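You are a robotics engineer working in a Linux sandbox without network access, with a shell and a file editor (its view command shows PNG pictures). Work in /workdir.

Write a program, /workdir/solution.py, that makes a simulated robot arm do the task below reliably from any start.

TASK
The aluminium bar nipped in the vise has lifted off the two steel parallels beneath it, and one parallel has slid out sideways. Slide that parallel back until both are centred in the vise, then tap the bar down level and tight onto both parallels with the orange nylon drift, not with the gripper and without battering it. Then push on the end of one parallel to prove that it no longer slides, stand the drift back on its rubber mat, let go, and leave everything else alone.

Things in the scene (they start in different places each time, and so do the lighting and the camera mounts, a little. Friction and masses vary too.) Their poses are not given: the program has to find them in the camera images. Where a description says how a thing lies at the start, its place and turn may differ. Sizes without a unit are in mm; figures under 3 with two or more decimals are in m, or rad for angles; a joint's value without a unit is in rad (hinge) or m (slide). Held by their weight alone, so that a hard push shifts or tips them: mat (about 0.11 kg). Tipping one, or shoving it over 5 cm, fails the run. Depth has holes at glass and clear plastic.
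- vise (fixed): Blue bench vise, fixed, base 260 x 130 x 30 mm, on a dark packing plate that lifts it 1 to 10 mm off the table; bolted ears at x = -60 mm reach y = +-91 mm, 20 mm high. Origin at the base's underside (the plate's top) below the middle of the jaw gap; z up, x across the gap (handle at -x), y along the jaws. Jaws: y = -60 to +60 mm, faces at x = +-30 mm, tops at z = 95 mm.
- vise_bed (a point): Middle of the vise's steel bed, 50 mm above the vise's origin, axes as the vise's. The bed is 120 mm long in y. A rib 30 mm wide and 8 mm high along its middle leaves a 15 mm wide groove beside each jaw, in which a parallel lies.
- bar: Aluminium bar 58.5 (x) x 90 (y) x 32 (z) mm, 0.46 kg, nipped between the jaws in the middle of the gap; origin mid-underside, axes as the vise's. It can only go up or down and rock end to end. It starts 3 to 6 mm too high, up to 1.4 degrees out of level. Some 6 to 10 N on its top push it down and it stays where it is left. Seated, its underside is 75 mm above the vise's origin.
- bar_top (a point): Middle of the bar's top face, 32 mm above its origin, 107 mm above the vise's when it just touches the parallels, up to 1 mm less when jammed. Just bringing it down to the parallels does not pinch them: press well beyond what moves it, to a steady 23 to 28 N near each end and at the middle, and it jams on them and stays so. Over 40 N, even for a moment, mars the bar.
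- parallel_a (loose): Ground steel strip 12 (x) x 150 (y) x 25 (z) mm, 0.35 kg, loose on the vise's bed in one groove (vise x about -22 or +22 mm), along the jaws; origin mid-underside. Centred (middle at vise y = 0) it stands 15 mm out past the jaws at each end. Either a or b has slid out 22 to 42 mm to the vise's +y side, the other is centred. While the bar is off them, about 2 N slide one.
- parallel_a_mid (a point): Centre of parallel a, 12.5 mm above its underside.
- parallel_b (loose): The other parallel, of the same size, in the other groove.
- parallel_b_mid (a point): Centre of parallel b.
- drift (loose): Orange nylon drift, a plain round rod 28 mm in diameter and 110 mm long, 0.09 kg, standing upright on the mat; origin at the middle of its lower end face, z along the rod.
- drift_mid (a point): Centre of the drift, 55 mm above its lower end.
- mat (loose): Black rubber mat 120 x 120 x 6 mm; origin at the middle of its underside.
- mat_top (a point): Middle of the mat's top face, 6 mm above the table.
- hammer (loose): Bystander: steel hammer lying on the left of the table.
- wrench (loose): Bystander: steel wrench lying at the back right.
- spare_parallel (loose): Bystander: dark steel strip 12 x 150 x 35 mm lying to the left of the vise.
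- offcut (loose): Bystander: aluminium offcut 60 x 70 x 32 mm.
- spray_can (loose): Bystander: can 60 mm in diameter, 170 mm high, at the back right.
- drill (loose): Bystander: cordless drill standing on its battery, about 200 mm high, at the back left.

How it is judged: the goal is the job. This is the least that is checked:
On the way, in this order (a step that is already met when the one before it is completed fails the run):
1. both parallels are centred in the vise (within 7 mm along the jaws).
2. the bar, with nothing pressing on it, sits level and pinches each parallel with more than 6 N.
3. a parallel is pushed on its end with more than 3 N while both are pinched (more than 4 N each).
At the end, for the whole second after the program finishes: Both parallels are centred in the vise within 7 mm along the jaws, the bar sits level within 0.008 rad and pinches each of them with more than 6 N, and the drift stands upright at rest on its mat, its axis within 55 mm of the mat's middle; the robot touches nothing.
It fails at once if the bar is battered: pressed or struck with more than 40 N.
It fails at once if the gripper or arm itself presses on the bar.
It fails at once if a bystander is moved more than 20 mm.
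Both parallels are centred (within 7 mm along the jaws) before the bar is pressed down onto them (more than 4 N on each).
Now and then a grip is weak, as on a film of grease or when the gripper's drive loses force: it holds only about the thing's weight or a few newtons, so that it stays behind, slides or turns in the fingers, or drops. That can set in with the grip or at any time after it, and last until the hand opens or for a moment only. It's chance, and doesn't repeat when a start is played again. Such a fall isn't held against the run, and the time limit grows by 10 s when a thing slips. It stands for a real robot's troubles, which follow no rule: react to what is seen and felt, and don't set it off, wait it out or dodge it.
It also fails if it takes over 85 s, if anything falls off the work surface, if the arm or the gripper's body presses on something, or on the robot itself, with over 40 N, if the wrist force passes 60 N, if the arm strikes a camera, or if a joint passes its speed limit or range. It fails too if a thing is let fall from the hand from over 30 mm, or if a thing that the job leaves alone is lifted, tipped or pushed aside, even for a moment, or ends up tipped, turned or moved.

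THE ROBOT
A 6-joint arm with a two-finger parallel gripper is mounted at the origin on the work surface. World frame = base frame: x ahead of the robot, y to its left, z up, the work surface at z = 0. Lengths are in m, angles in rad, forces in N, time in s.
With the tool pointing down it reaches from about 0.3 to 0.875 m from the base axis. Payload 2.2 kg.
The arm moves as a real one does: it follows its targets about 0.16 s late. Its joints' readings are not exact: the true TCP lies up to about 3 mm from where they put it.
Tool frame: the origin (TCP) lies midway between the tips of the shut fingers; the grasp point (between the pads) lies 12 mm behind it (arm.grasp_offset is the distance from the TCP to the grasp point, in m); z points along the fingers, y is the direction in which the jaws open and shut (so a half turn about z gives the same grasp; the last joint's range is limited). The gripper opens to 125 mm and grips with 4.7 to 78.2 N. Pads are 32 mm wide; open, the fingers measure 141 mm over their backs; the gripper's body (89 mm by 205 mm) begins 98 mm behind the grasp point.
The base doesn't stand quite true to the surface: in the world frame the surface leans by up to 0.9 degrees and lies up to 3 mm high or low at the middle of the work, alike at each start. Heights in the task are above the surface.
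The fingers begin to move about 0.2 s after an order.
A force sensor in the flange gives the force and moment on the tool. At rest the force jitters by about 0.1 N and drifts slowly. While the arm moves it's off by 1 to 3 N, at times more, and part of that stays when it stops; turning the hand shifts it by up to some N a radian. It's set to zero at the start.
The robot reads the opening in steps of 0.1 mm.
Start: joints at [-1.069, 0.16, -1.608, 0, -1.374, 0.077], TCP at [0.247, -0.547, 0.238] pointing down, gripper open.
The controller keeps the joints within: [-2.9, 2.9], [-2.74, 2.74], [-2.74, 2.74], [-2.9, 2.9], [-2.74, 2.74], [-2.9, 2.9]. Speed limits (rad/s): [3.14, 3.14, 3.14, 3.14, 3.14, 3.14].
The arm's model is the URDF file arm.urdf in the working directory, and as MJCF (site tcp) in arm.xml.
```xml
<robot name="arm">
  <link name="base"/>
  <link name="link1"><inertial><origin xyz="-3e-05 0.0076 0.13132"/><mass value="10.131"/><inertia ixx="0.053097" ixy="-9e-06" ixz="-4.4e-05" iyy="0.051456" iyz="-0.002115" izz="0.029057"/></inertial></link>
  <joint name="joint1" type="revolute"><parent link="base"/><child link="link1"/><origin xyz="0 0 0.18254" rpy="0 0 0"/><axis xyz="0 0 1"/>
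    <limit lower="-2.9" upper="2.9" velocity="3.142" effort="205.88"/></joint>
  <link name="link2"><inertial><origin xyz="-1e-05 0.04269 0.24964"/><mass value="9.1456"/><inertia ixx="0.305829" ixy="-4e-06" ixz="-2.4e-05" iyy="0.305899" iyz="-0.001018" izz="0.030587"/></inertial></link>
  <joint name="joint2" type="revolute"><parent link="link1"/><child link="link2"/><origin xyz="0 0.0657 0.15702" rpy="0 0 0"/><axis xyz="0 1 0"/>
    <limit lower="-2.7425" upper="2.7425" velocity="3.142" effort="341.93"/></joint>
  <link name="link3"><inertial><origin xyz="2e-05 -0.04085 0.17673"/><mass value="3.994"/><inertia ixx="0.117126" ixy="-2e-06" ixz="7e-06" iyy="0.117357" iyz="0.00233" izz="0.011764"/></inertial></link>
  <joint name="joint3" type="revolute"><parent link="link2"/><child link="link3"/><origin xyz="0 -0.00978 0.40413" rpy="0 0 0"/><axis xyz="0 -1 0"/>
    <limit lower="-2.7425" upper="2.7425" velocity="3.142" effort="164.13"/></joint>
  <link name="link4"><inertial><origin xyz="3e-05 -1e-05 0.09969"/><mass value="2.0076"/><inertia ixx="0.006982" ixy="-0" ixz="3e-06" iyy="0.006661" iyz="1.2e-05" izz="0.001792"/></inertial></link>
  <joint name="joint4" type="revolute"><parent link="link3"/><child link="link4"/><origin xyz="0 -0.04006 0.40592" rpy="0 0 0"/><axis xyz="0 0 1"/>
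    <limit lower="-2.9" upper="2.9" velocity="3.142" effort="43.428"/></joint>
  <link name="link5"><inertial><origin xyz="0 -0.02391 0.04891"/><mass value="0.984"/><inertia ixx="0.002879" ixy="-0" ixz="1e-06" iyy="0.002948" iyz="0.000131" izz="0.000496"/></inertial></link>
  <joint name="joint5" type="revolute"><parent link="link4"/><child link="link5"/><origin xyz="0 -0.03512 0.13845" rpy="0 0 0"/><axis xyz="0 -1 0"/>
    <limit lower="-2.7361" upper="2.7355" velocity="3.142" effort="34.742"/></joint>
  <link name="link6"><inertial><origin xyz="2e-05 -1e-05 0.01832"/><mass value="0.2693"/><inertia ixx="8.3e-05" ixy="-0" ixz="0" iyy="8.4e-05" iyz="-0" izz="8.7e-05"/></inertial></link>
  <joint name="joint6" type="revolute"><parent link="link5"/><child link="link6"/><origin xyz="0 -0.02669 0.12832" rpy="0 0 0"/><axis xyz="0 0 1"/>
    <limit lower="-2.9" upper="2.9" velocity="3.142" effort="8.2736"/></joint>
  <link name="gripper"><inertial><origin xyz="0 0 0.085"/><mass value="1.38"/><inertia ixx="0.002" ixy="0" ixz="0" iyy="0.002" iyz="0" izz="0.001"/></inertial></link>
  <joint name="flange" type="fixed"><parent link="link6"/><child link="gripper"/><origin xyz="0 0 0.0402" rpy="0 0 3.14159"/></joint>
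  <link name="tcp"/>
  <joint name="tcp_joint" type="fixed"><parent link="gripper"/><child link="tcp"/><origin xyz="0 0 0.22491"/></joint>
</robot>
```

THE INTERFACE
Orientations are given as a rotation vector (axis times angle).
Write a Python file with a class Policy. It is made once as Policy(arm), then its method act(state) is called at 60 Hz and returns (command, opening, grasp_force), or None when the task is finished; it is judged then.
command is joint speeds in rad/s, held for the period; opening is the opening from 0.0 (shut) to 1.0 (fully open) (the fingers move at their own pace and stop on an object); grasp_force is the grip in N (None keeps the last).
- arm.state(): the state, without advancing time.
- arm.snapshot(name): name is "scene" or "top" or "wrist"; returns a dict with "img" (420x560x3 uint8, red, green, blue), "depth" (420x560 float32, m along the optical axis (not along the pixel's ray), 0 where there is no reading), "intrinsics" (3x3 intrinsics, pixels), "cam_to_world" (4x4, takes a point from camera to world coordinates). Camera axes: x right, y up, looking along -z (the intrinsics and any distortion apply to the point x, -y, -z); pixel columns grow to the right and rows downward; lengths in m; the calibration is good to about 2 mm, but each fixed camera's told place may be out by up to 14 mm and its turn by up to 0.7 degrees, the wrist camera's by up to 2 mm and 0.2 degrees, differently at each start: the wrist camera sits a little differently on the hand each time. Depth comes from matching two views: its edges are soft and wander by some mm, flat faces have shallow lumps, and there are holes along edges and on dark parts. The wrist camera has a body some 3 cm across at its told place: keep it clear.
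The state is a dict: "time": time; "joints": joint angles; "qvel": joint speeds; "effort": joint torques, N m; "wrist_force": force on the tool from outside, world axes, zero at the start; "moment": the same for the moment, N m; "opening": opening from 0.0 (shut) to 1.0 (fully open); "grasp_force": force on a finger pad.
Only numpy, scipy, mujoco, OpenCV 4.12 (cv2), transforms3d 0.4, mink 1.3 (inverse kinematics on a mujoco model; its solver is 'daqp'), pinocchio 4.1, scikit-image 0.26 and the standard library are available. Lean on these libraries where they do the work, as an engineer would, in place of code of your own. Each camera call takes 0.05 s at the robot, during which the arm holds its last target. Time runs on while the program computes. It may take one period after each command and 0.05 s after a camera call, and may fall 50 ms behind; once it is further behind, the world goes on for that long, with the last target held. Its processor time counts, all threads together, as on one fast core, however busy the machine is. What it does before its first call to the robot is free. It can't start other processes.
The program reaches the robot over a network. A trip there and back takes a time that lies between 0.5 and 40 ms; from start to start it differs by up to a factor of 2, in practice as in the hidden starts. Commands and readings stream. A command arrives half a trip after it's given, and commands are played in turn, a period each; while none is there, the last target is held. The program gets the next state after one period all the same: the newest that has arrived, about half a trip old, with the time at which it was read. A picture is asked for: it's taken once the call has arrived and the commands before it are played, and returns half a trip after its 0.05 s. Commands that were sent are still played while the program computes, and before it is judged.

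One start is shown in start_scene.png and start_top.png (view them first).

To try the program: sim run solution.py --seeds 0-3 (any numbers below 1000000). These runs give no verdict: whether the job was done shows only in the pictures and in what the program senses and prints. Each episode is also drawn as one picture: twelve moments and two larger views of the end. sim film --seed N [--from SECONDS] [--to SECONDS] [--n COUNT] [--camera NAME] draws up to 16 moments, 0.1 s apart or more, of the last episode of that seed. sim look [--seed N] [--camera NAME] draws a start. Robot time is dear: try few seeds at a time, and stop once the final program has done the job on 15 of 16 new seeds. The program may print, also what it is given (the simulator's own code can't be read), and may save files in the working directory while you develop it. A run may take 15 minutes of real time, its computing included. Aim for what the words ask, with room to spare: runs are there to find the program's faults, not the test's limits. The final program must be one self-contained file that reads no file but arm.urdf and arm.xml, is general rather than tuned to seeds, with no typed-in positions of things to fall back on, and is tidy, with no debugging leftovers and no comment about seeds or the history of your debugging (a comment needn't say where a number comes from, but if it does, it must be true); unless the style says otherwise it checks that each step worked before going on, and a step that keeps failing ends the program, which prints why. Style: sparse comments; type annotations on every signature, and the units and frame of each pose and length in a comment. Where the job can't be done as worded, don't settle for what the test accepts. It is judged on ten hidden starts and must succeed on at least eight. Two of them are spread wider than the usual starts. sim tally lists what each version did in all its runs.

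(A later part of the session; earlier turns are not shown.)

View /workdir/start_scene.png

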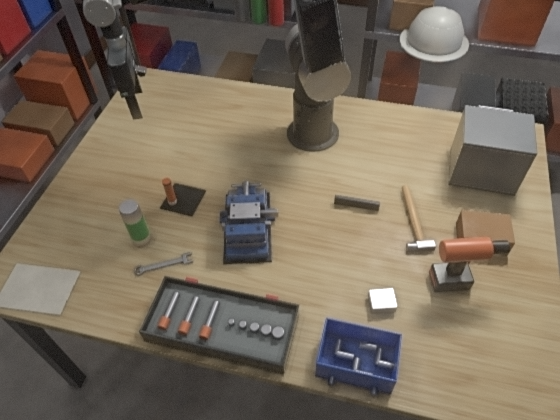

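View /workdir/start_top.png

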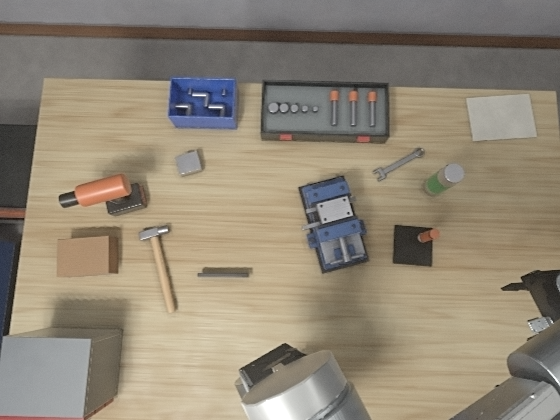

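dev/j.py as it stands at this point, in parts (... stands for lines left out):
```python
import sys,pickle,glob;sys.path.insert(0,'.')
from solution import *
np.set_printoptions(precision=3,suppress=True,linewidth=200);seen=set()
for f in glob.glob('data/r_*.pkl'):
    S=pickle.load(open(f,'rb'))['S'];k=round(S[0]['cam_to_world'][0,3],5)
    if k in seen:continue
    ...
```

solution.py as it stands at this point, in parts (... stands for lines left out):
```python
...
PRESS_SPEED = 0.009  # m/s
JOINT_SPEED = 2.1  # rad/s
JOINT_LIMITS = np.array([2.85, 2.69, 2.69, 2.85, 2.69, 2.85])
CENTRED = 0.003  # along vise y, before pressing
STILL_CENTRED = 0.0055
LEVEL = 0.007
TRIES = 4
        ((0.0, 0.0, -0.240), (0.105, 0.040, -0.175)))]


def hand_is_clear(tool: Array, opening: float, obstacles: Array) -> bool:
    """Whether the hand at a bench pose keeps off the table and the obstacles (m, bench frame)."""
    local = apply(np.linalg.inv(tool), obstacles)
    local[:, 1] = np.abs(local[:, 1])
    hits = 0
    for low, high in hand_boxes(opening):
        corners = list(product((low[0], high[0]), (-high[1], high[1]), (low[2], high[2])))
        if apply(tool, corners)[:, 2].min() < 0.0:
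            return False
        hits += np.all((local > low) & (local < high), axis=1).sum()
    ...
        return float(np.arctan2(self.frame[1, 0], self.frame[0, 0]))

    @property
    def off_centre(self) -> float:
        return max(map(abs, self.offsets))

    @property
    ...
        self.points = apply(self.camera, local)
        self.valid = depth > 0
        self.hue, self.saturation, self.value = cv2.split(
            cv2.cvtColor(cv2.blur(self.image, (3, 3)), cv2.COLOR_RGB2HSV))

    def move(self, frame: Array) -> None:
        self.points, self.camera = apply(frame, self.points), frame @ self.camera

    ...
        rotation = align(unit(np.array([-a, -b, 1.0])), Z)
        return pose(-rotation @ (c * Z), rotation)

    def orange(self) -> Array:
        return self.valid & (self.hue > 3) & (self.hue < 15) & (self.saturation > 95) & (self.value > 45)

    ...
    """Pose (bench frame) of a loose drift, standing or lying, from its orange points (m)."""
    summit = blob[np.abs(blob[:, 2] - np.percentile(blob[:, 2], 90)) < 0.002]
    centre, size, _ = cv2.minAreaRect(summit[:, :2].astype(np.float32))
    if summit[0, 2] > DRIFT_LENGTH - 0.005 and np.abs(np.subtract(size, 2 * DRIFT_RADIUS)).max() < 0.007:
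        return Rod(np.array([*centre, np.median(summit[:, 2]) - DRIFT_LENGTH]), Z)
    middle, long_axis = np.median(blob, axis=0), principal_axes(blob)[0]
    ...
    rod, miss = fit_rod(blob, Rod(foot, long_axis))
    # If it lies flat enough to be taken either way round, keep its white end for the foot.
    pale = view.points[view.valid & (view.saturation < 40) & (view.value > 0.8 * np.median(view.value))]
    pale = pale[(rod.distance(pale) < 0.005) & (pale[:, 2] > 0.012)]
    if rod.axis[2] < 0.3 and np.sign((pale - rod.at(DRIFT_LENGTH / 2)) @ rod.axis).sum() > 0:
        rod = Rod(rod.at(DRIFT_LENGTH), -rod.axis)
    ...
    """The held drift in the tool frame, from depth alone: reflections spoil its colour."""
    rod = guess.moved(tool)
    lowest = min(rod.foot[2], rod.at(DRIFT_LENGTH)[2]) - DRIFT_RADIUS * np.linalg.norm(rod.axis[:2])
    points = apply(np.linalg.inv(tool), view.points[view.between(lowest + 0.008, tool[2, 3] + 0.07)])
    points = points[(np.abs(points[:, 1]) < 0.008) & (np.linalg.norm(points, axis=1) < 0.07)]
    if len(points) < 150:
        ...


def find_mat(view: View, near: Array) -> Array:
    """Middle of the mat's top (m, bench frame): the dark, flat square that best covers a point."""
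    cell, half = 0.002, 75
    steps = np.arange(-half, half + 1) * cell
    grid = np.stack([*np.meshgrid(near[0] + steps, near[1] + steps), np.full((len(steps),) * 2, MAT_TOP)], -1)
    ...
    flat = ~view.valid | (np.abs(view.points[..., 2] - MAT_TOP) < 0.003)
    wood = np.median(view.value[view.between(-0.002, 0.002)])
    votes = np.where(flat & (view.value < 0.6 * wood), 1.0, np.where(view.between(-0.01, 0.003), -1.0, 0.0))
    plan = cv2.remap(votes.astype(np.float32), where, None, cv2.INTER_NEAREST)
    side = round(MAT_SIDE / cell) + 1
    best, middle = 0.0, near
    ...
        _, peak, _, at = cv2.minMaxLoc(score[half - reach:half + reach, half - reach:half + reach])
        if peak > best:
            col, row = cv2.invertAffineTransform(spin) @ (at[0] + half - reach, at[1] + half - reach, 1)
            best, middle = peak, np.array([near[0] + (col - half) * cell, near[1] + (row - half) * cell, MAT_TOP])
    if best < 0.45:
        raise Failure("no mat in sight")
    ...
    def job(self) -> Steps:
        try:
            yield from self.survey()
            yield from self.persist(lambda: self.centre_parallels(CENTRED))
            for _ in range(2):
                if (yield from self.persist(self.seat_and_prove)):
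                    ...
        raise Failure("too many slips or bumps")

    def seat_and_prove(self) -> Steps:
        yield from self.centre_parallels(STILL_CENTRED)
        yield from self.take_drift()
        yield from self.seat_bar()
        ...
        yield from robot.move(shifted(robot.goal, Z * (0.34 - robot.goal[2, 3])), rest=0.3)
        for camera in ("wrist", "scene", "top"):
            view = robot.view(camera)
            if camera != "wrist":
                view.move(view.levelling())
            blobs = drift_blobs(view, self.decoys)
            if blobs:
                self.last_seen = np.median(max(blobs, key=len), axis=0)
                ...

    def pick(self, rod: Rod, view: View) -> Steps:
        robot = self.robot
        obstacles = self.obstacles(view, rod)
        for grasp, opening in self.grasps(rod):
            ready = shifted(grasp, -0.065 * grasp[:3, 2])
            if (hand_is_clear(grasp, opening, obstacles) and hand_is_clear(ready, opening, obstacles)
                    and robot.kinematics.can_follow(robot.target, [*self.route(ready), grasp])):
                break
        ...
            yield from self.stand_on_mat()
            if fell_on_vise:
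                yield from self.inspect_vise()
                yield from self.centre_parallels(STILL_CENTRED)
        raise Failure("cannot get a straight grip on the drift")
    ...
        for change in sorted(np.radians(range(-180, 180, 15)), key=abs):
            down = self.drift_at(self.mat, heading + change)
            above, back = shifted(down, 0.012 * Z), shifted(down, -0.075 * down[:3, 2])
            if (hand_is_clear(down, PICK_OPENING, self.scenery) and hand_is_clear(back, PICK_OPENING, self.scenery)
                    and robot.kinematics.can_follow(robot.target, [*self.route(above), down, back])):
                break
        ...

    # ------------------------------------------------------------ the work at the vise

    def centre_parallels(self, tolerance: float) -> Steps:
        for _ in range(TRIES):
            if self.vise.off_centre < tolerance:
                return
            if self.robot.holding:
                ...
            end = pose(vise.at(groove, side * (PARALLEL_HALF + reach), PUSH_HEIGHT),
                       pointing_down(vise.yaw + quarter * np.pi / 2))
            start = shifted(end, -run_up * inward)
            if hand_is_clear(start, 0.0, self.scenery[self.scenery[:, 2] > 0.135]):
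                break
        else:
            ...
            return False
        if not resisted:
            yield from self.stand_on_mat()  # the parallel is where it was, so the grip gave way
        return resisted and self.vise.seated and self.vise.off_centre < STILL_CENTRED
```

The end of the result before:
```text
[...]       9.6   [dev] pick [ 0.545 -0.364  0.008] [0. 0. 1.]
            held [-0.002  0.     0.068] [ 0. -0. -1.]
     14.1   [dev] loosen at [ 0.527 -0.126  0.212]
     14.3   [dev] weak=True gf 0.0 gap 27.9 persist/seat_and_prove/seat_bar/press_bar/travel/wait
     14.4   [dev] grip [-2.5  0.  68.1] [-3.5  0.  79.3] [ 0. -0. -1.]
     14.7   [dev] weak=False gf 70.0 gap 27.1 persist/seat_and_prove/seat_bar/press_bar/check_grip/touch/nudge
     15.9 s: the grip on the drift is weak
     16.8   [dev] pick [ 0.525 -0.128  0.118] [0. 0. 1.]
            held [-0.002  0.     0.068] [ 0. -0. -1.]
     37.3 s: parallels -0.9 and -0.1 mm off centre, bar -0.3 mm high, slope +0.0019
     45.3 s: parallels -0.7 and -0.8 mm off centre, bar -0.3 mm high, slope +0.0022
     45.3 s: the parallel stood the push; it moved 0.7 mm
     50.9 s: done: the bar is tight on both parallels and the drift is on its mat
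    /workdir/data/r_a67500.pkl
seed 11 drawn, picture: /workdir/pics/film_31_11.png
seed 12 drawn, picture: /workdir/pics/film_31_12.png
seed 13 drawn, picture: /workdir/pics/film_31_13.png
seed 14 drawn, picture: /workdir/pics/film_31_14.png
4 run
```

```bash
cd /workdir; cat > dev/k.py <<'E'
import sys,pickle,glob;sys.path.insert(0,'.')
from solution import *
s=pickle.load(open('data/r_65e885.pkl','rb'))['S'][-1];v=View(s,s['w2b'])
h=cv2.applyColorMap(np.clip((v.points[...,2]+.005)/.02*255,0,255).astype('u1'),cv2.COLORMAP_TURBO);h[~v.valid]=0
cv2.imwrite('m.png',np.hstack([v.image[...,::-1],h]));print(np.median(v.value[v.between(-.002,.002)]),np.percentile(v.value[v.between(.004,.009)],[10,50,90]))
E
python dev/k.py
```

View /workdir/m.png

```text
176.0 [167. 188. 202.]
```

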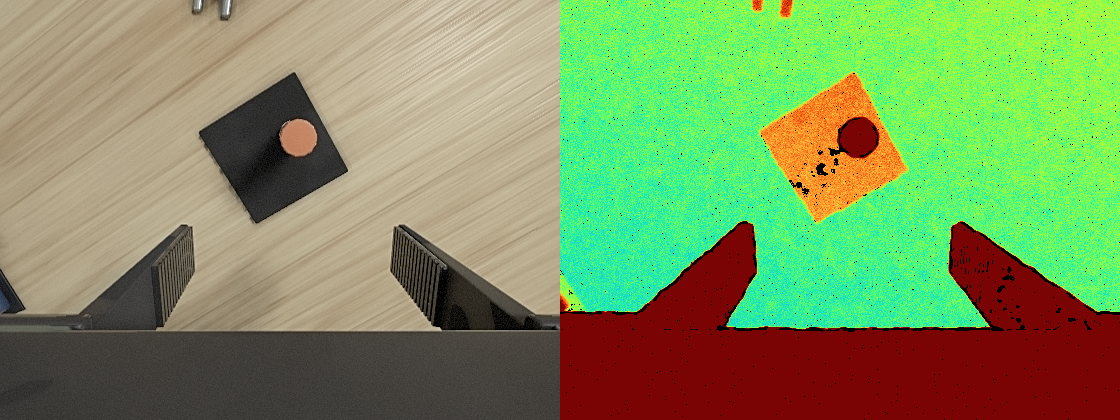

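```bash
cd /workdir; python - <<'E'
s=open('solution.py').read()
def rep(a,b,n=1):
    global s
    assert s.count(a)==n,(a,s.count(a)); s=s.replace(a,b)
def between(a,b,new):
    global s
    i=s.index(a);j=s.index(b,i) if b else len(s);s=s[:i]+new+s[j:]
between("    def move(self, frame: Array) -> None:","    def orange(",'''        self.reachable = self.valid & (self.points[..., 0] > 0.15) & (
            np.hypot(self.points[..., 0], self.points[..., 1]) < 0.95)
        self.table = self.fit_table()

    def fit_table(self) -> Array:
        """(a, b, c) of the table's plane z = a x + b y + c (m, bench frame) as this view sees it."""
        points = self.points[self.reachable & (np.abs(self.points[..., 2]) < 0.04)][::13]
        return fit_plane(points, (0.02, 0.008, 0.004, 0.002)) if len(points) > 100 else np.zeros(3)

    def table_at(self, points: Array) -> Array:
        """Bench z (m) of the table under points (m, bench frame)."""
        return points[..., :2] @ self.table[:2] + self.table[2]

    def move(self, frame: Array) -> None:
        """Take the picture's points to the parent of a frame."""
        self.points, self.camera = apply(frame, self.points), frame @ self.camera
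        self.table = self.fit_table()

    def between(self, low: float, high: float) -> Array:
        """Mask of the pixels within reach and between two heights (m) above the table."""
        height = self.points[..., 2] - self.table_at(self.points)
        return self.reachable & (height > low) & (height < high)

    def levelling(self) -> Array:
        """The move that puts the table, as this view sees it, at z = 0."""
        a, b, c = self.table
        rotation = align(unit(np.array([-a, -b, 1.0])), Z)
        return pose(-rotation @ (c * Z), rotation)

''')
rep("cv2.COLOR_RGB2HSV))\n\n        self.reachable","cv2.COLOR_RGB2HSV))\n        self.reachable")
rep("view.points[view.between(lowest + 0.008, tool[2, 3] + 0.07)])","view.points[view.valid & (view.points[..., 2] > lowest + 0.008)])")
rep("(pale[:, 2] > 0.012)","(pale[:, 2] > view.table_at(pale) + 0.012)")
rep("if summit[0, 2] > DRIFT_LENGTH - 0.005 and","if summit[0, 2] > DRIFT_LENGTH - 0.01 and")
between("    cell, half = 0.002, 75","    plan = cv2.remap",'''    cell, half = 0.002, 75  # m per cell of the plan view; cells from its middle to its edge
    top = view.table_at(near) + MAT_TOP
    steps = np.arange(-half, half + 1) * cell
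    grid = np.stack([*np.meshgrid(near[0] + steps, near[1] + steps), np.full((len(steps),) * 2, top)], -1)
    where = view.pixels(grid).astype(np.float32)
    table = view.between(-0.01, MAT_TOP / 2)
    dark = view.value < 0.7 * np.median(view.value[table])
    votes = 1.0 * (view.between(MAT_TOP / 2, 1.5 * MAT_TOP) | (dark & ~view.valid)) - table
''')
rep("(row - half) * cell, MAT_TOP])","(row - half) * cell, top])")
rep("the dark, flat square that best covers a point.","the raised square that best covers a point (m, bench frame).")
rep('''def hand_is_clear(tool: Array, opening: float, obstacles: Array) -> bool:
    """Whether the hand at a bench pose keeps off the table and the obstacles (m, bench frame)."""''','''def hand_is_clear(tool: Array, opening: float, obstacles: Array, floor: float) -> bool:
    """Whether the hand, at a pose and opening (m), keeps off points and above a floor (m, all bench frame)."""''')
rep("[:, 2].min() < 0.0:","[:, 2].min() < floor:")
rep('''        obstacles = self.obstacles(view, rod)
''','''        obstacles, floor = self.obstacles(view, rod), view.table_at(rod.foot)
''')
rep("(hand_is_clear(grasp, opening, obstacles) and hand_is_clear(ready, opening, obstacles)","(all(hand_is_clear(tool, opening, obstacles, floor) for tool in (grasp, ready))")
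rep("(hand_is_clear(down, PICK_OPENING, self.scenery) and hand_is_clear(back, PICK_OPENING, self.scenery)","(all(hand_is_clear(tool, PICK_OPENING, self.scenery, self.mat[2]) for tool in (down, back))")
rep("self.scenery[self.scenery[:, 2] > 0.135]):","self.scenery[self.scenery[:, 2] > 0.135], 0.0):")
rep('''            if camera != "wrist":
                view.move(view.levelling())
''','''            view.move(view.levelling())
''')
rep("CENTRED = 0.003  # along vise y, before pressing\nSTILL_CENTRED = 0.0055","CENTRED = 0.0035  # m along vise y, before pressing\nSTILL_CENTRED = 0.0055  # m along vise y, once the bar is down")
rep('''    def off_centre(self) -> float:
        return max(map(abs, self.offsets))''','''    def centred(self) -> bool:
        return max(map(abs, self.offsets)) < (STILL_CENTRED if self.seated else CENTRED)''')
rep("self.persist(lambda: self.centre_parallels(CENTRED))","self.persist(self.centre_parallels)")
rep("self.centre_parallels(STILL_CENTRED)","self.centre_parallels()",2)
rep("def centre_parallels(self, tolerance: float)","def centre_parallels(self)")
rep("self.vise.off_centre < tolerance","self.vise.centred")
rep("self.vise.off_centre < STILL_CENTRED","self.vise.centred")
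rep("            yield from self.persist(self.centre_parallels)\n","")
open('solution.py','w').write(s)
E
cat > dev/k.py <<'E'
import sys,pickle,glob;sys.path.insert(0,'.')
from solution import *
np.set_printoptions(precision=4,suppress=True,linewidth=200)
for f in glob.glob('data/r_*.pkl'):
  for s in pickle.load(open(f,'rb'))['S'][2:]:
    if s['st']['opening']<.9: continue
    v=View(s,s['w2b']);b=drift_blobs(v,np.empty((0,3)))
    if not b: print(f,'none');continue
    r=measure_drift(v,max(b,key=len))
    if r is not None and r.axis[2]>.99 and r.foot[2]<.05:
        try: m=find_mat(v,r.foot);print(f[-10:],round(s['st']['time']),r.foot,m,round(np.linalg.norm(m-r.foot),4))
        except Failure as e: print(f,e)
    else: print(f[-10:],r)
E
python dev/k.py; cat solution.py
```

```text
1ce324.pkl 11 [ 0.3354 -0.388   0.0076] [ 0.3507 -0.4079  0.0074] 0.0251
1ce324.pkl Rod(foot=array([ 0.5009, -0.1561,  0.0077]), axis=array([0.3996, 0.5106, 0.7613]))
1ce324.pkl Rod(foot=array([ 0.4985, -0.1558,  0.0089]), axis=array([0.4157, 0.5076, 0.7547]))
0f365a.pkl 11 [ 0.4643 -0.3681  0.0077] [ 0.4417 -0.3459  0.0079] 0.0316
0f365a.pkl Rod(foot=array([0.5397, 0.1011, 0.1163]), axis=array([0., 0., 1.]))
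0f365a.pkl 58 [ 0.441  -0.3479  0.0077] [ 0.4401 -0.3461  0.0079] 0.002
4c10d0.pkl 11 [ 0.3354 -0.388   0.0076] [ 0.3507 -0.4079  0.0074] 0.0251
4c10d0.pkl Rod(foot=array([ 0.482 , -0.1519,  0.0083]), axis=array([0.5467, 0.4039, 0.7334]))
4c10d0.pkl Rod(foot=array([ 0.4803, -0.1523,  0.0094]), axis=array([0.5583, 0.3991, 0.7273]))
4c10d0.pkl 35 [ 0.3516 -0.4084  0.0076] [ 0.3496 -0.4087  0.0073] 0.002
4c10d0.pkl 39 [ 0.3514 -0.4084  0.0076] [ 0.3514 -0.4084  0.0072] 0.0004
4c10d0.pkl 40 [ 0.3511 -0.4089  0.0076] [ 0.3511 -0.4089  0.0073] 0.0003
4c10d0.pkl 78 [ 0.3516 -0.4098  0.0075] [ 0.3516 -0.4098  0.0073] 0.0002
5d3320.pkl 11 [ 0.5654 -0.2688  0.0079] [ 0.602  -0.2613  0.0077] 0.0374
5d3320.pkl 47 [ 0.6032 -0.2615  0.0076] [ 0.6032 -0.2615  0.0075] 0.0002
d0f8cc.pkl 9 [ 0.508  -0.2932  0.0066] [ 0.4961 -0.3111  0.0065] 0.0215
d0f8cc.pkl 43 [ 0.4975 -0.3107  0.0067] [ 0.4971 -0.3127  0.0067] 0.002
264e43.pkl 10 [ 0.5846 -0.4109  0.0069] [ 0.6009 -0.3878  0.0067] 0.0283
264e43.pkl 53 [ 0.6026 -0.3886  0.0068] [ 0.6008 -0.3877  0.0065] 0.002
a5f506.pkl 11 [ 0.6388 -0.2693  0.0078] [ 0.6273 -0.2641  0.0078] 0.0126
a5f506.pkl 24 [ 0.6283 -0.2655  0.0078] [ 0.6265 -0.2633  0.0078] 0.0028
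a5f506.pkl 36 [ 0.6285 -0.2648  0.0079] [ 0.6265 -0.2646  0.0078] 0.002
a5f506.pkl 48 [ 0.6283 -0.2653  0.0078] [ 0.6265 -0.2631  0.0078] 0.0028
a5f506.pkl 60 [ 0.6279 -0.2653  0.0078] [ 0.6261 -0.2631  0.0078] 0.0028
4e51d1.pkl 11 [ 0.481  -0.3091  0.0077] [ 0.4901 -0.3446  0.0075] 0.0367
4e51d1.pkl 49 [ 0.4907 -0.3452  0.0077] [ 0.4912 -0.3432  0.0075] 0.002
26bec9.pkl 14 [ 0.5654 -0.2688  0.0079] [ 0.602  -0.2614  0.0077] 0.0374
fc8783.pkl 11 [ 0.3862 -0.295   0.0084] [ 0.3862 -0.269   0.0083] 0.026
fc8783.pkl Rod(foot=array([ 0.2957, -0.2907,  0.0155]), axis=array([-0.9999,  0.0166,  0.0003]))
fc8783.pkl Rod(foot=array([ 0.2871, -0.2921,  0.0167]), axis=array([-0.9997,  0.0238,  0.0035]))
fc8783.pkl 32 [ 0.3874 -0.2733  0.0084] [ 0.3854 -0.2693  0.0082] 0.0045
fc8783.pkl 70 [ 0.3866 -0.2723  0.0083] [ 0.3846 -0.2703  0.0082] 0.0028
3fc4c2.pkl 14 [ 0.5654 -0.2688  0.0079] [ 0.602  -0.2614  0.0077] 0.0374
1da7be.pkl 10 [ 0.5814 -0.3011  0.0056] [ 0.57   -0.3361  0.0063] 0.0368
1da7be.pkl 67 [ 0.5707 -0.3362  0.0057] [ 0.5689 -0.3371  0.0064] 0.0021
27d29c.pkl 9 [ 0.5473 -0.2726  0.0063] [ 0.5186 -0.2916  0.0063] 0.0344
27d29c.pkl 47 [ 0.5216 -0.2896  0.0067] [ 0.519  -0.2908  0.0066] 0.0028
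0fabfe.pkl 10 [ 0.5846 -0.4109  0.0069] [ 0.6009 -0.3878  0.0067] 0.0283
0fabfe.pkl Rod(foot=array([ 0.5816, -0.4572,  0.0146]), axis=array([-0.1171, -0.9931, -0.0009]))
0fabfe.pkl Rod(foot=array([ 0.5818, -0.4554,  0.0144]), axis=array([-0.1214, -0.9926,  0.0064]))
0fabfe.pkl 33 [ 0.6038 -0.3897  0.0068] [ 0.602  -0.3888  0.0065] 0.002
0fabfe.pkl 71 [ 0.6024 -0.3883  0.0067] [ 0.6007 -0.3874  0.0065] 0.002
c84f63.pkl 10 [ 0.5814 -0.3002  0.0056] [ 0.5683 -0.3361  0.0062] 0.0382
c84f63.pkl Rod(foot=array([ 0.5913, -0.0421,  0.1139]), axis=array([0., 0., 1.]))
d453f6.pkl 10 [ 0.5209 -0.2496  0.0078] [ 0.5374 -0.2624  0.0077] 0.0209
d453f6.pkl 77 [ 0.5397 -0.2633  0.0077] [ 0.5371 -0.2645  0.0076] 0.0028
a67500.pkl 10 [ 0.5451 -0.3643  0.0081] [ 0.5677 -0.3807  0.0071] 0.0279
a67500.pkl Rod(foot=array([ 0.5246, -0.1281,  0.118 ]), axis=array([0., 0., 1.]))
a67500.pkl 51 [ 0.5696 -0.3808  0.0079] [ 0.5676 -0.3803  0.0071] 0.0022
65e885.pkl 11 [ 0.4426 -0.2918  0.01  ] [ 0.4379 -0.2655  0.0097] 0.0267
1f7346.pkl 11 [ 0.6388 -0.2693  0.0078] [ 0.6273 -0.2641  0.0078] 0.0126
1f7346.pkl Rod(foot=array([ 0.5992, -0.1125,  0.0147]), axis=array([-0.6406,  0.7679, -0.0023]))
1f7346.pkl Rod(foot=array([ 0.598 , -0.1133,  0.0148]), axis=array([-0.6382,  0.7699,  0.0002]))
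1f7346.pkl 33 [ 0.6308 -0.261   0.0078] [ 0.6264 -0.2645  0.0078] 0.0057
1f7346.pkl 72 [ 0.6283 -0.2653  0.0079] [ 0.6265 -0.2631  0.0078] 0.0028
e596b6.pkl 10 [ 0.566 -0.364  0.006] [ 0.5605 -0.3732  0.0063] 0.0108
e596b6.pkl 48 [ 0.5619 -0.3745  0.006 ] [ 0.5599 -0.3742  0.0063] 0.002
"""Centre a vise's parallels, seat the bar on them with the drift, and prove that they are tight.

Lengths are in m, angles in rad, forces in N and times in s. Poses are 4x4 matrices. Frames:
  bench: the robot's base frame, turned and shifted so that the table top is z = 0.
  vise:  origin under the middle of the jaw gap, x across the gap (away from the robot), z up.
  tool:  origin at the TCP, z along the fingers, y the way the jaws open.
"""
from __future__ import annotations

from collections import deque
from contextlib import suppress
from dataclasses import dataclass
from itertools import product
from typing import Any, Callable, Generator, Iterable, Iterator, Optional

import cv2
import mink
import mujoco
import numpy as np
from scipy import ndimage
from scipy.interpolate import CubicSpline
from scipy.optimize import least_squares
from scipy.spatial import cKDTree
from scipy.spatial.transform import Rotation

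Array = np.ndarray
Steps = Generator[None, None, Any]  # yields once per control period

DT = 1 / 60
X, Y, Z = np.eye(3)

# Heights in the vise frame, and sizes (m).
JAW_TOP = 0.095
SEATED_TOP = 0.107
PARALLEL_TOP = 0.075
PUSH_HEIGHT = 0.059
BAR_SIZE = (0.0585, 0.090)
GROOVES = (-0.022, 0.022)  # vise x
PRESS_SPOTS = (0.0, 0.029, -0.029, 0.0)  # vise y
PARALLEL_HALF = 0.075
DRIFT_RADIUS = 0.014
DRIFT_LENGTH = 0.110
MAT_SIDE = 0.120
MAT_TOP = 0.006

# The hand, in the tool frame (m).
FULL_OPENING = 0.125
PICK_OPENING = 0.056
FINGER_THICKNESS = 0.008
PAD_HALF_WIDTH = 0.016
GRIP_DEPTH = 0.042  # from the drift's top end down to the TCP
CAMERA_AHEAD = 0.060  # along x, where the wrist camera has a clear view past the fingers

GRIP_FORCE = 70.0
PRESS_FORCE = 26.5
PROOF_FORCE = 3.8  # well above what slides a loose parallel
BUMP_FORCE = 18.0
ADMITTANCE = 0.00045  # m/s per N of force error
PRESS_SPEED = 0.009  # m/s
JOINT_SPEED = 2.1  # rad/s
JOINT_LIMITS = np.array([2.85, 2.69, 2.69, 2.85, 2.69, 2.85])
CENTRED = 0.0035  # m along vise y, before pressing
STILL_CENTRED = 0.0055  # m along vise y, once the bar is down
LEVEL = 0.007
TRIES = 4


class Failure(Exception):
    """The job cannot go on."""


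class Slip(Exception):
    """The drift is not held as it should be."""


class Bump(Exception):
    """The hand met something that was not meant to be there."""


# ---------------------------------------------------------------- geometry

def pose(position: Array, rotation: Array) -> Array:
    result = np.eye(4)
    result[:3, :3], result[:3, 3] = rotation, position
    return result


def apply(frame: Array, points: Any) -> Array:
    """Take points (m) from a frame to its parent."""
    return np.asarray(points) @ frame[:3, :3].T + frame[:3, 3]


def shifted(frame: Array, offset: Array) -> Array:
    """Move a pose by an offset (m) given in its parent frame."""
    return pose(frame[:3, 3] + offset, frame[:3, :3])


def unit(vector: Array) -> Array:
    return vector / np.linalg.norm(vector)


def angle_between(a: Array, b: Array) -> float:
    return float(np.arctan2(np.linalg.norm(np.cross(a, b)), a @ b))


def turn(axis: Array, angle: float) -> Array:
    return Rotation.from_rotvec(axis * angle).as_matrix()


def align(a: Array, b: Array) -> Array:
    """The smallest rotation that takes direction a to direction b."""
    return Rotation.align_vectors([b], [a])[0].as_matrix()


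def pointing_down(yaw: float) -> Array:
    """Tool orientation in the bench frame with the tool's x at the given yaw."""
    return turn(Z, yaw) @ np.diag([1.0, -1.0, -1.0])


def fit_plane(points: Array, bands: Iterable[float]) -> Array:
    """(a, b, c) of z = a x + b y + c, refitted to the points within each band (m) in turn."""
    design = np.c_[points[:, :2], np.ones(len(points))]
    plane = np.array([0.0, 0.0, np.median(points[:, 2])])
    for band in bands:
        near = np.abs(design @ plane - points[:, 2]) < band
        plane = np.linalg.lstsq(design[near], points[near, 2], rcond=None)[0]
    return plane


def principal_axes(points: Array) -> Array:
    """Directions of the points' spread as rows, the longest first."""
    return np.linalg.svd(points - points.mean(axis=0), full_matrices=False)[2]


def hand_boxes(opening: float) -> list[tuple[Array, Array]]:
    """Corners (m, tool frame, with |y| for y) of the fingers, carriers, body and camera."""
    half = opening / 2
    return [(np.array(low), np.array(high)) for low, high in (
        ((-0.018, half - 0.002, -0.080), (0.018, half + 0.012, 0.001)),
        ((-0.030, 0.0, -0.110), (0.030, half + 0.050, -0.075)),
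        ((-0.053, 0.0, -0.400), (0.053, 0.111, -0.100)),
        ((0.0, 0.0, -0.240), (0.105, 0.040, -0.175)))]


def hand_is_clear(tool: Array, opening: float, obstacles: Array, floor: float) -> bool:
    """Whether the hand, at a pose and opening (m), keeps off points and above a floor (m, all bench frame)."""
    local = apply(np.linalg.inv(tool), obstacles)
    local[:, 1] = np.abs(local[:, 1])
    hits = 0
    for low, high in hand_boxes(opening):
        corners = list(product((low[0], high[0]), (-high[1], high[1]), (low[2], high[2])))
        if apply(tool, corners)[:, 2].min() < floor:
            return False
        hits += np.all((local > low) & (local < high), axis=1).sum()
    return hits < 4


@dataclass
class Rod:
    """The drift: the middle of its lower end (m) and the direction from there to its top."""
    foot: Array
    axis: Array

    def at(self, along: float) -> Array:
        return self.foot + along * self.axis

    def moved(self, frame: Array) -> Rod:
        return Rod(apply(frame, self.foot), frame[:3, :3] @ self.axis)

    def distance(self, points: Array) -> Array:
        """Signed distance (m) from the surface, for points in the rod's own parent frame."""
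        offset = points - self.at(DRIFT_LENGTH / 2)
        along = offset @ self.axis
        side = np.linalg.norm(offset - np.outer(along, self.axis), axis=1) - DRIFT_RADIUS
        return np.maximum(side, np.abs(along) - DRIFT_LENGTH / 2)


@dataclass
class Vise:
    frame: Array  # vise pose in the bench frame
    bar_top: float  # m, vise z
    bar_slope: float  # rad, rise of the bar's top along vise y
    offsets: tuple[float, ...]  # m, vise y of the middle of the parallel in each groove

    @staticmethod
    def mean(takes: list[Vise]) -> Vise:
        origin = np.mean([take.frame[:3, 3] for take in takes], axis=0)
        top, slope, yaw, *offsets = np.mean([(t.bar_top, t.bar_slope, t.yaw, *t.offsets) for t in takes], axis=0)
        return Vise(pose(origin, turn(Z, yaw)), top, slope, tuple(offsets))

    @property
    def yaw(self) -> float:
        return float(np.arctan2(self.frame[1, 0], self.frame[0, 0]))

    @property
    def centred(self) -> bool:
        return max(map(abs, self.offsets)) < (STILL_CENTRED if self.seated else CENTRED)

    @property
    def seated(self) -> bool:
        return self.bar_top < SEATED_TOP + 0.0008 and abs(self.bar_slope) < LEVEL

    def at(self, x: float, y: float, z: float) -> Array:
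        """A point of the vise frame in the bench frame (m)."""
        return apply(self.frame, (x, y, z))


# ---------------------------------------------------------------- vision

class View:
    """A picture with a point (m, bench frame) for each pixel."""

    def __init__(self, shot: dict[str, Array], world_to_bench: Array) -> None:
        self.image, self.intrinsics, depth = shot["img"], shot["intrinsics"], shot["depth"]
        self.camera = world_to_bench @ shot["cam_to_world"]
        (fx, _, cx), (_, fy, cy) = self.intrinsics[:2]
        rows, cols = np.indices(depth.shape)
        local = np.stack([(cols - cx) / fx * depth, (cy - rows) / fy * depth, -depth], axis=-1)
        self.points = apply(self.camera, local)
        self.valid = depth > 0
        self.hue, self.saturation, self.value = cv2.split(
            cv2.cvtColor(cv2.blur(self.image, (3, 3)), cv2.COLOR_RGB2HSV))
        self.reachable = self.valid & (self.points[..., 0] > 0.15) & (
            np.hypot(self.points[..., 0], self.points[..., 1]) < 0.95)
        self.table = self.fit_table()

    def fit_table(self) -> Array:
        """(a, b, c) of the table's plane z = a x + b y + c (m, bench frame) as this view sees it."""
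        points = self.points[self.reachable & (np.abs(self.points[..., 2]) < 0.04)][::13]
        return fit_plane(points, (0.02, 0.008, 0.004, 0.002)) if len(points) > 100 else np.zeros(3)

    def table_at(self, points: Array) -> Array:
        """Bench z (m) of the table under points (m, bench frame)."""
        return points[..., :2] @ self.table[:2] + self.table[2]

    def move(self, frame: Array) -> None:
        """Take the picture's points to the parent of a frame."""
        self.points, self.camera = apply(frame, self.points), frame @ self.camera
        self.table = self.fit_table()

    def between(self, low: float, high: float) -> Array:
        """Mask of the pixels within reach and between two heights (m) above the table."""
        height = self.points[..., 2] - self.table_at(self.points)
        return self.reachable & (height > low) & (height < high)

    def levelling(self) -> Array:
        """The move that puts the table, as this view sees it, at z = 0."""
        a, b, c = self.table
        rotation = align(unit(np.array([-a, -b, 1.0])), Z)
        return pose(-rotation @ (c * Z), rotation)

    def orange(self) -> Array:
        return self.valid & (self.hue > 3) & (self.hue < 15) & (self.saturation > 95) & (self.value > 45)

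    def blobs(self, mask: Array, least: int) -> list[Array]:
        """Points (m, bench frame) of each connected patch of at least so many pixels."""
        labels, _ = ndimage.label(mask)
        big = np.flatnonzero(np.bincount(labels.ravel())[1:] >= least) + 1
        return [self.points[labels == label] for label in big]

    def pixels(self, points: Array) -> Array:
        """Column and row at which points (m, bench frame) appear."""
        image = apply(np.linalg.inv(self.camera), points) * (1, -1, -1) @ self.intrinsics.T
        return image[..., :2] / image[..., 2:]


def find_vise(view: View) -> Array:
    """Rough middle of the bar's top (m, bench frame): the summit of the largest plateau at its height."""
    plateaus = [blob for blob in view.blobs(view.between(0.085, 0.17), 600)
                if np.percentile(blob[:, 2], 90) < 0.135]
    if not plateaus:
        raise Failure("no vise in sight")
    points = max(plateaus, key=len)
    return np.median(points[np.abs(points[:, 2] - np.percentile(points[:, 2], 90)) < 0.007], axis=0)


def parallel_end(points: Array, groove: float, side: float) -> float:
< truncated lines 335-764 >
...  points = view.points[view.between(0.008, 0.22)][::3]
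        below_hand = apply(np.linalg.inv(self.robot.tool), points)[:, 2] > 0.03
        points = points[below_hand & (rod.distance(points) > 0.011)]
        return np.r_[points, self.scenery[self.scenery[:, 2] > 0.135]]

    # ------------------------------------------------------------ looking

    def survey(self) -> Steps:
        robot = self.robot
        top = robot.view("top")
        top.move(top.levelling())
        bar = find_vise(top)
        blobs = drift_blobs(top, self.decoys)
        standing = [blob for blob in blobs if 0.085 < blob[:, 2].max() < 0.14]
        if not standing:
            raise Failure("no standing drift in sight")
        drift = max(standing, key=len)
        drift = np.median(drift[drift[:, 2] > drift[:, 2].max() - 0.02], axis=0)

        yield from robot.move(self.viewpoint(bar, robot.goal[2, 3], 0.0), 0.6, rest=0.7)
        robot.trim()
        close = robot.view("wrist")
        robot.kinematics.world_to_bench = close.levelling()
        close.move(robot.kinematics.world_to_bench)
        self.vise = measure_vise(close, find_vise(close))
        self.report_vise()

        # The overhead camera's told place is rough: pin its picture to the vise as seen close up.
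        correction = (self.vise.frame[:3, 3] - bar) * (1, 1, 0)
        top.move(pose(correction, np.eye(3)))
        self.last_seen = np.array([*(drift + correction)[:2], MAT_TOP + DRIFT_LENGTH / 2])
        others = np.linalg.norm(top.points[..., :2] - self.last_seen[:2], axis=-1) > 0.04
        self.scenery = top.points[ndimage.binary_opening(top.between(0.015, 0.215) & others)]
        self.decoys = top.points[top.orange() & top.between(0.010, 0.25) & others]

    def report_vise(self) -> None:
        vise = self.vise
        self.report(f"parallels {vise.offsets[0] * 1e3:+.1f} and {vise.offsets[1] * 1e3:+.1f} mm off centre, "
                    f"bar {(vise.bar_top - SEATED_TOP) * 1e3:+.1f} mm high, slope {vise.bar_slope:+.4f}")

    def inspect_vise(self) -> Steps:
        middle = self.vise.at(0.0, 0.0, SEATED_TOP + 0.095)
        yield from self.travel(self.viewpoint(middle, middle[2], self.vise.yaw), rest=0.45)
        self.vise = Vise.mean([measure_vise(self.robot.view("wrist"), middle) for _ in range(3)])
        self.report_vise()

    def look_for_drift(self, near: Array) -> Steps:
        """Look closely around a point (m, bench frame); gives the view and the drift, if it is there."""
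        height = max(near[2] + 0.115, 0.16, self.tallest(near, near, 0.15) + 0.02)
        yield from self.travel(self.viewpoint(near, height, np.arctan2(near[1], near[0])), rest=0.45)
        view = self.robot.view("wrist")
        blobs = drift_blobs(view, self.decoys)
        return view, measure_drift(view, max(blobs, key=len)) if blobs else None

    def locate_drift(self) -> Steps:
        """Find the loose drift at rest; gives its pose and the points around it (m, bench frame)."""
        robot = self.robot
        robot.opening = FULL_OPENING
        for _ in range(2 * TRIES):
            view, rod = yield from self.look_for_drift(self.last_seen)
            if rod is None:
                yield from self.search()
                continue
            middle, expected = rod.at(DRIFT_LENGTH / 2), self.last_seen
            self.last_seen = middle
            if np.linalg.norm(middle - expected) < (0.03 if rod.axis[2] > 0.99 else 0.008):
                return rod, view
        raise Failure("cannot find the drift at rest")

    def search(self) -> Steps:
        """Look for a lost drift from higher up and with the fixed cameras."""
        robot = self.robot
        yield from robot.move(shifted(robot.goal, Z * (0.34 - robot.goal[2, 3])), rest=0.3)
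        for camera in ("wrist", "scene", "top"):
            view = robot.view(camera)
            view.move(view.levelling())
            blobs = drift_blobs(view, self.decoys)
            if blobs:
                self.last_seen = np.median(max(blobs, key=len), axis=0)
                return

    def measure_grip(self) -> None:
        held = measure_held(self.robot.view("wrist"), self.robot.tool, self.held)
        if held is None:
            self.robot.holding = False
            raise Slip("the drift is not between the fingers")
        self.held = held

    # ------------------------------------------------------------ handling the drift

    def grasps(self, rod: Rod) -> Iterator[tuple[Array, float]]:
        """Tool poses (bench frame) and openings (m) for taking the drift, the handiest first."""
        now = self.robot.goal[:3, :3]
        standing = rod.axis[2] > 0.99
        across = align(Z, rod.axis)[:, 1] if standing else unit(np.cross(Z, rod.axis))
        leans = (0,) if standing else (0, 30, -30, 45, -45, 60, -60)
        options = []
        for lean, roll in product(np.radians(leans), np.radians(range(0, 360, 15))):
            y = turn(rod.axis, roll) @ across
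            z = turn(y, lean) @ -rod.axis
            tilt = angle_between(z, -Z)
            if tilt < np.radians(62):
                rotation = np.c_[np.cross(y, z), y, z]
                swing = np.arccos(np.clip((np.trace(rotation.T @ now) - 1) / 2, -1, 1))
                # On a fallen drift the pads' lowest corner reaches 10 mm past its axis.
                reach = (0.010 - PAD_HALF_WIDTH * np.cos(lean)) / abs(np.sin(lean)) if lean else 0.0
                cost = 4 * (abs(lean) + tilt) + 8 * abs(y[2]) + abs(abs(lean) - tilt) + swing
                options.append((cost, rotation, reach))
        options.sort(key=lambda option: option[0])
        depths = (GRIP_DEPTH,) if standing else (GRIP_DEPTH, 0.058, 0.026, 0.012)
        for opening, depth, (_, rotation, reach) in product((PICK_OPENING, 0.038), depths, options[:40]):
            yield pose(rod.at(DRIFT_LENGTH - depth) + reach * rotation[:, 2], rotation), opening

    def pick(self, rod: Rod, view: View) -> Steps:
        robot = self.robot
        obstacles, floor = self.obstacles(view, rod), view.table_at(rod.foot)
        for grasp, opening in self.grasps(rod):
            ready = shifted(grasp, -0.065 * grasp[:3, 2])
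            if (all(hand_is_clear(tool, opening, obstacles, floor) for tool in (grasp, ready))
                    and robot.kinematics.can_follow(robot.target, [*self.route(ready), grasp])):
                break
        else:
            raise Failure("there is no room to grasp the drift")
        robot.opening = opening
        yield from self.travel(ready, rest=0.15)
        yield from robot.move(grasp, 0.15, rest=0.15)
        yield from robot.set_gap(0.0)
        if abs(robot.gap - 2 * DRIFT_RADIUS) > 0.004:
            yield from self.let_go()
            raise Slip("the fingers missed the drift")
        self.held = rod.moved(np.linalg.inv(robot.tool))
        robot.holding = True
        yield from robot.move(shifted(robot.goal, 0.015 * Z), rest=0.25)
        yield from self.check_grip()

    def check_grip(self) -> Steps:
        """With the drift just clear of a support: set it down again if it is held badly."""
        before = self.held
        self.measure_grip()
        if angle_between(self.held.axis, before.axis) > 0.15:
            raise Slip("the drift turned in the fingers")
        slid = (before.foot - self.held.foot) @ before.axis
        if slid > 0.007 or self.robot.state["grasp_force"] < GRIP_FORCE / 2:
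            yield from self.robot.touch(-Z, 3.0, 0.02, max(0.017 - slid, 0.002))
            yield from self.let_go()
            raise Slip("the grip on the drift is weak")

    def let_go(self) -> Steps:
        """Open the hand and draw it back along the fingers."""
        robot = self.robot
        yield from robot.set_gap(PICK_OPENING)
        yield from robot.move(shifted(robot.goal, -0.075 * robot.goal[:3, 2]), 0.25)

    @property
    def grip_is_straight(self) -> bool:
        """Whether the drift is in line with the fingers, deep in them, and yet well clear of their tips."""
        return angle_between(self.held.axis, -Z) < 0.15 and 0.058 < self.held.foot[2] < 0.082

    def take_drift(self) -> Steps:
        """End up with a straight grip on the drift, standing it up first if need be."""
        for _ in range(TRIES):
            fell_on_vise = False
            if not self.robot.holding:
                rod, view = yield from self.locate_drift()
                if self.mat is None:
                    self.mat = find_mat(view, rod.foot)
                fell_on_vise = np.linalg.norm(self.last_seen - self.vise.at(0.0, 0.0, 0.0)) < 0.2
                yield from self.pick(rod, view)
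            if self.grip_is_straight:
                return
            yield from self.stand_on_mat()
            if fell_on_vise:
                yield from self.inspect_vise()
                yield from self.centre_parallels()
        raise Failure("cannot get a straight grip on the drift")

    def drift_at(self, foot: Array, yaw: float) -> Array:
        """Tool pose that holds the drift upright with its foot at a point (m), in the bench frame."""
        rotation = pointing_down(yaw) @ align(self.held.axis, -Z)
        return pose(foot - rotation @ self.held.foot, rotation)

    def stand_on_mat(self) -> Steps:
        robot = self.robot
        heading = np.arctan2(robot.goal[1, 1], robot.goal[0, 1]) + np.pi / 2
        for change in sorted(np.radians(range(-180, 180, 15)), key=abs):
            down = self.drift_at(self.mat, heading + change)
            above, back = shifted(down, 0.012 * Z), shifted(down, -0.075 * down[:3, 2])
            if (all(hand_is_clear(tool, PICK_OPENING, self.scenery, self.mat[2]) for tool in (down, back))
                    and robot.kinematics.can_follow(robot.target, [*self.route(above), down, back])):
                break
        else:
            raise Failure("there is no room to stand the drift on its mat")
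        yield from self.travel(above, rest=0.3)
        self.measure_grip()
        yield from robot.move(self.drift_at(self.mat + 0.006 * Z, heading + change), rest=0.35)
        if not (yield from robot.touch(-Z, 2.5, 0.012, 0.014)):
            self.report("did not feel the mat under the drift")
        yield from self.let_go()

    # ------------------------------------------------------------ the work at the vise

    def centre_parallels(self) -> Steps:
        for _ in range(TRIES):
            if self.vise.centred:
                return
            if self.robot.holding:
                yield from self.stand_on_mat()
            groove, offset = max(zip(GROOVES, self.vise.offsets), key=lambda pair: abs(pair[1]))
            yield from self.slide(groove, offset)
            yield from self.inspect_vise()
        raise Failure("cannot centre the parallels")

    def slide(self, groove: float, offset: float) -> Steps:
        """Push the parallel at vise x = groove back by its offset (m) with the shut fingers."""
        robot, vise, side = self.robot, self.vise, np.sign(offset)
        inward = -side * vise.frame[:3, 1]
        run_up = abs(offset) + 0.008
        for quarter, reach in ((0, FINGER_THICKNESS), (1, PAD_HALF_WIDTH), (-1, PAD_HALF_WIDTH)):
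            end = pose(vise.at(groove, side * (PARALLEL_HALF + reach), PUSH_HEIGHT),
                       pointing_down(vise.yaw + quarter * np.pi / 2))
            start = shifted(end, -run_up * inward)
            if hand_is_clear(start, 0.0, self.scenery[self.scenery[:, 2] > 0.135], 0.0):
                break
        else:
            raise Failure("there is no room to push the parallel")
        robot.opening = 0.0
        yield from self.travel(shifted(start, 0.035 * Z))
        yield from robot.move(start, 0.1, rest=0.3)
        if (yield from robot.touch(inward, 15.0, 0.025, run_up)):
            self.report("the parallel resists")
        yield from robot.move(shifted(robot.goal, -0.008 * inward))

    def seat_bar(self) -> Steps:
        for _ in range(TRIES):
            while self.spots:
                yield from self.press_bar(self.spots[0])
                self.spots.pop(0)
            yield from self.inspect_vise()
            if self.vise.seated:
                return
            self.spots = list(PRESS_SPOTS[1:])
        raise Failure("the bar does not come down level")

    def press_bar(self, spot: float) -> Steps:
        """Press the bar with the drift at vise y = spot (m)."""
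        robot, vise = self.robot, self.vise
        hover = vise.bar_top + vise.bar_slope * spot + 0.004  # m, vise z
        foot = vise.at(0.0, spot, hover)
        if np.linalg.norm(foot[:2] - robot.goal[:2, 3]) > 0.07 or robot.goal[2, 3] > foot[2] + 0.085:
            yield from self.travel(self.drift_at(foot + 0.008 * Z, vise.yaw), rest=0.2)
        yield from self.check_grip()
        unloaded = robot.force(6)
        yield from robot.move(self.drift_at(foot, vise.yaw), 0.12, rest=0.45)
        if (robot.force(12) - unloaded) @ Z > 3.0:
            yield from robot.move(shifted(robot.tool, 0.008 * Z), rest=0.3)
            raise Slip("the drift met the bar too soon")
        if not (yield from robot.press(-Z, PRESS_FORCE, 1.2, 0.6, hover - SEATED_TOP + 0.006)):
            yield from self.let_go()
            raise Slip("the drift gave way under pressure")
        vise.bar_top, vise.bar_slope = min(vise.bar_top, SEATED_TOP), 0.0
        yield from robot.move(shifted(robot.tool, 0.005 * Z), rest=0.25)

    def prove(self) -> Steps:
        """Push on a parallel's end with the drift; gives whether it held."""
        robot, vise = self.robot, self.vise
        which = int(np.argmax(vise.offsets))
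        inward = -vise.frame[:3, 1]
        end = vise.offsets[which] + PARALLEL_HALF + DRIFT_RADIUS
        foot = vise.at(GROOVES[which], end + 0.009, PUSH_HEIGHT)
        yield from self.travel(self.drift_at(foot + 0.055 * Z, vise.yaw), rest=0.2)
        self.measure_grip()
        if not self.grip_is_straight:
            yield from self.stand_on_mat()
            raise Slip("the drift has shifted in the fingers")
        yield from robot.move(self.drift_at(foot, vise.yaw), 0.12)
        # The force reading depends on the way the arm last moved, so come to rest moving inward.
        yield from robot.move(shifted(robot.goal, 0.0055 * inward), 0.02, rest=0.6)
        resisted = yield from robot.press(inward, PROOF_FORCE, 0.5, 0.2, 0.007)
        yield from robot.move(shifted(robot.goal, -0.008 * inward))
        yield from self.inspect_vise()
        moved = vise.offsets[which] - self.vise.offsets[which]
        self.report(f"the parallel {'stood' if resisted else 'did not stand'} the push; it moved {moved * 1e3:.1f} mm")
        if moved > 0.002:
            self.spots = list(PRESS_SPOTS[1:])
            return False
        if not resisted:
            yield from self.stand_on_mat()  # the parallel is where it was, so the grip gave way
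        return resisted and self.vise.seated and self.vise.centred
```

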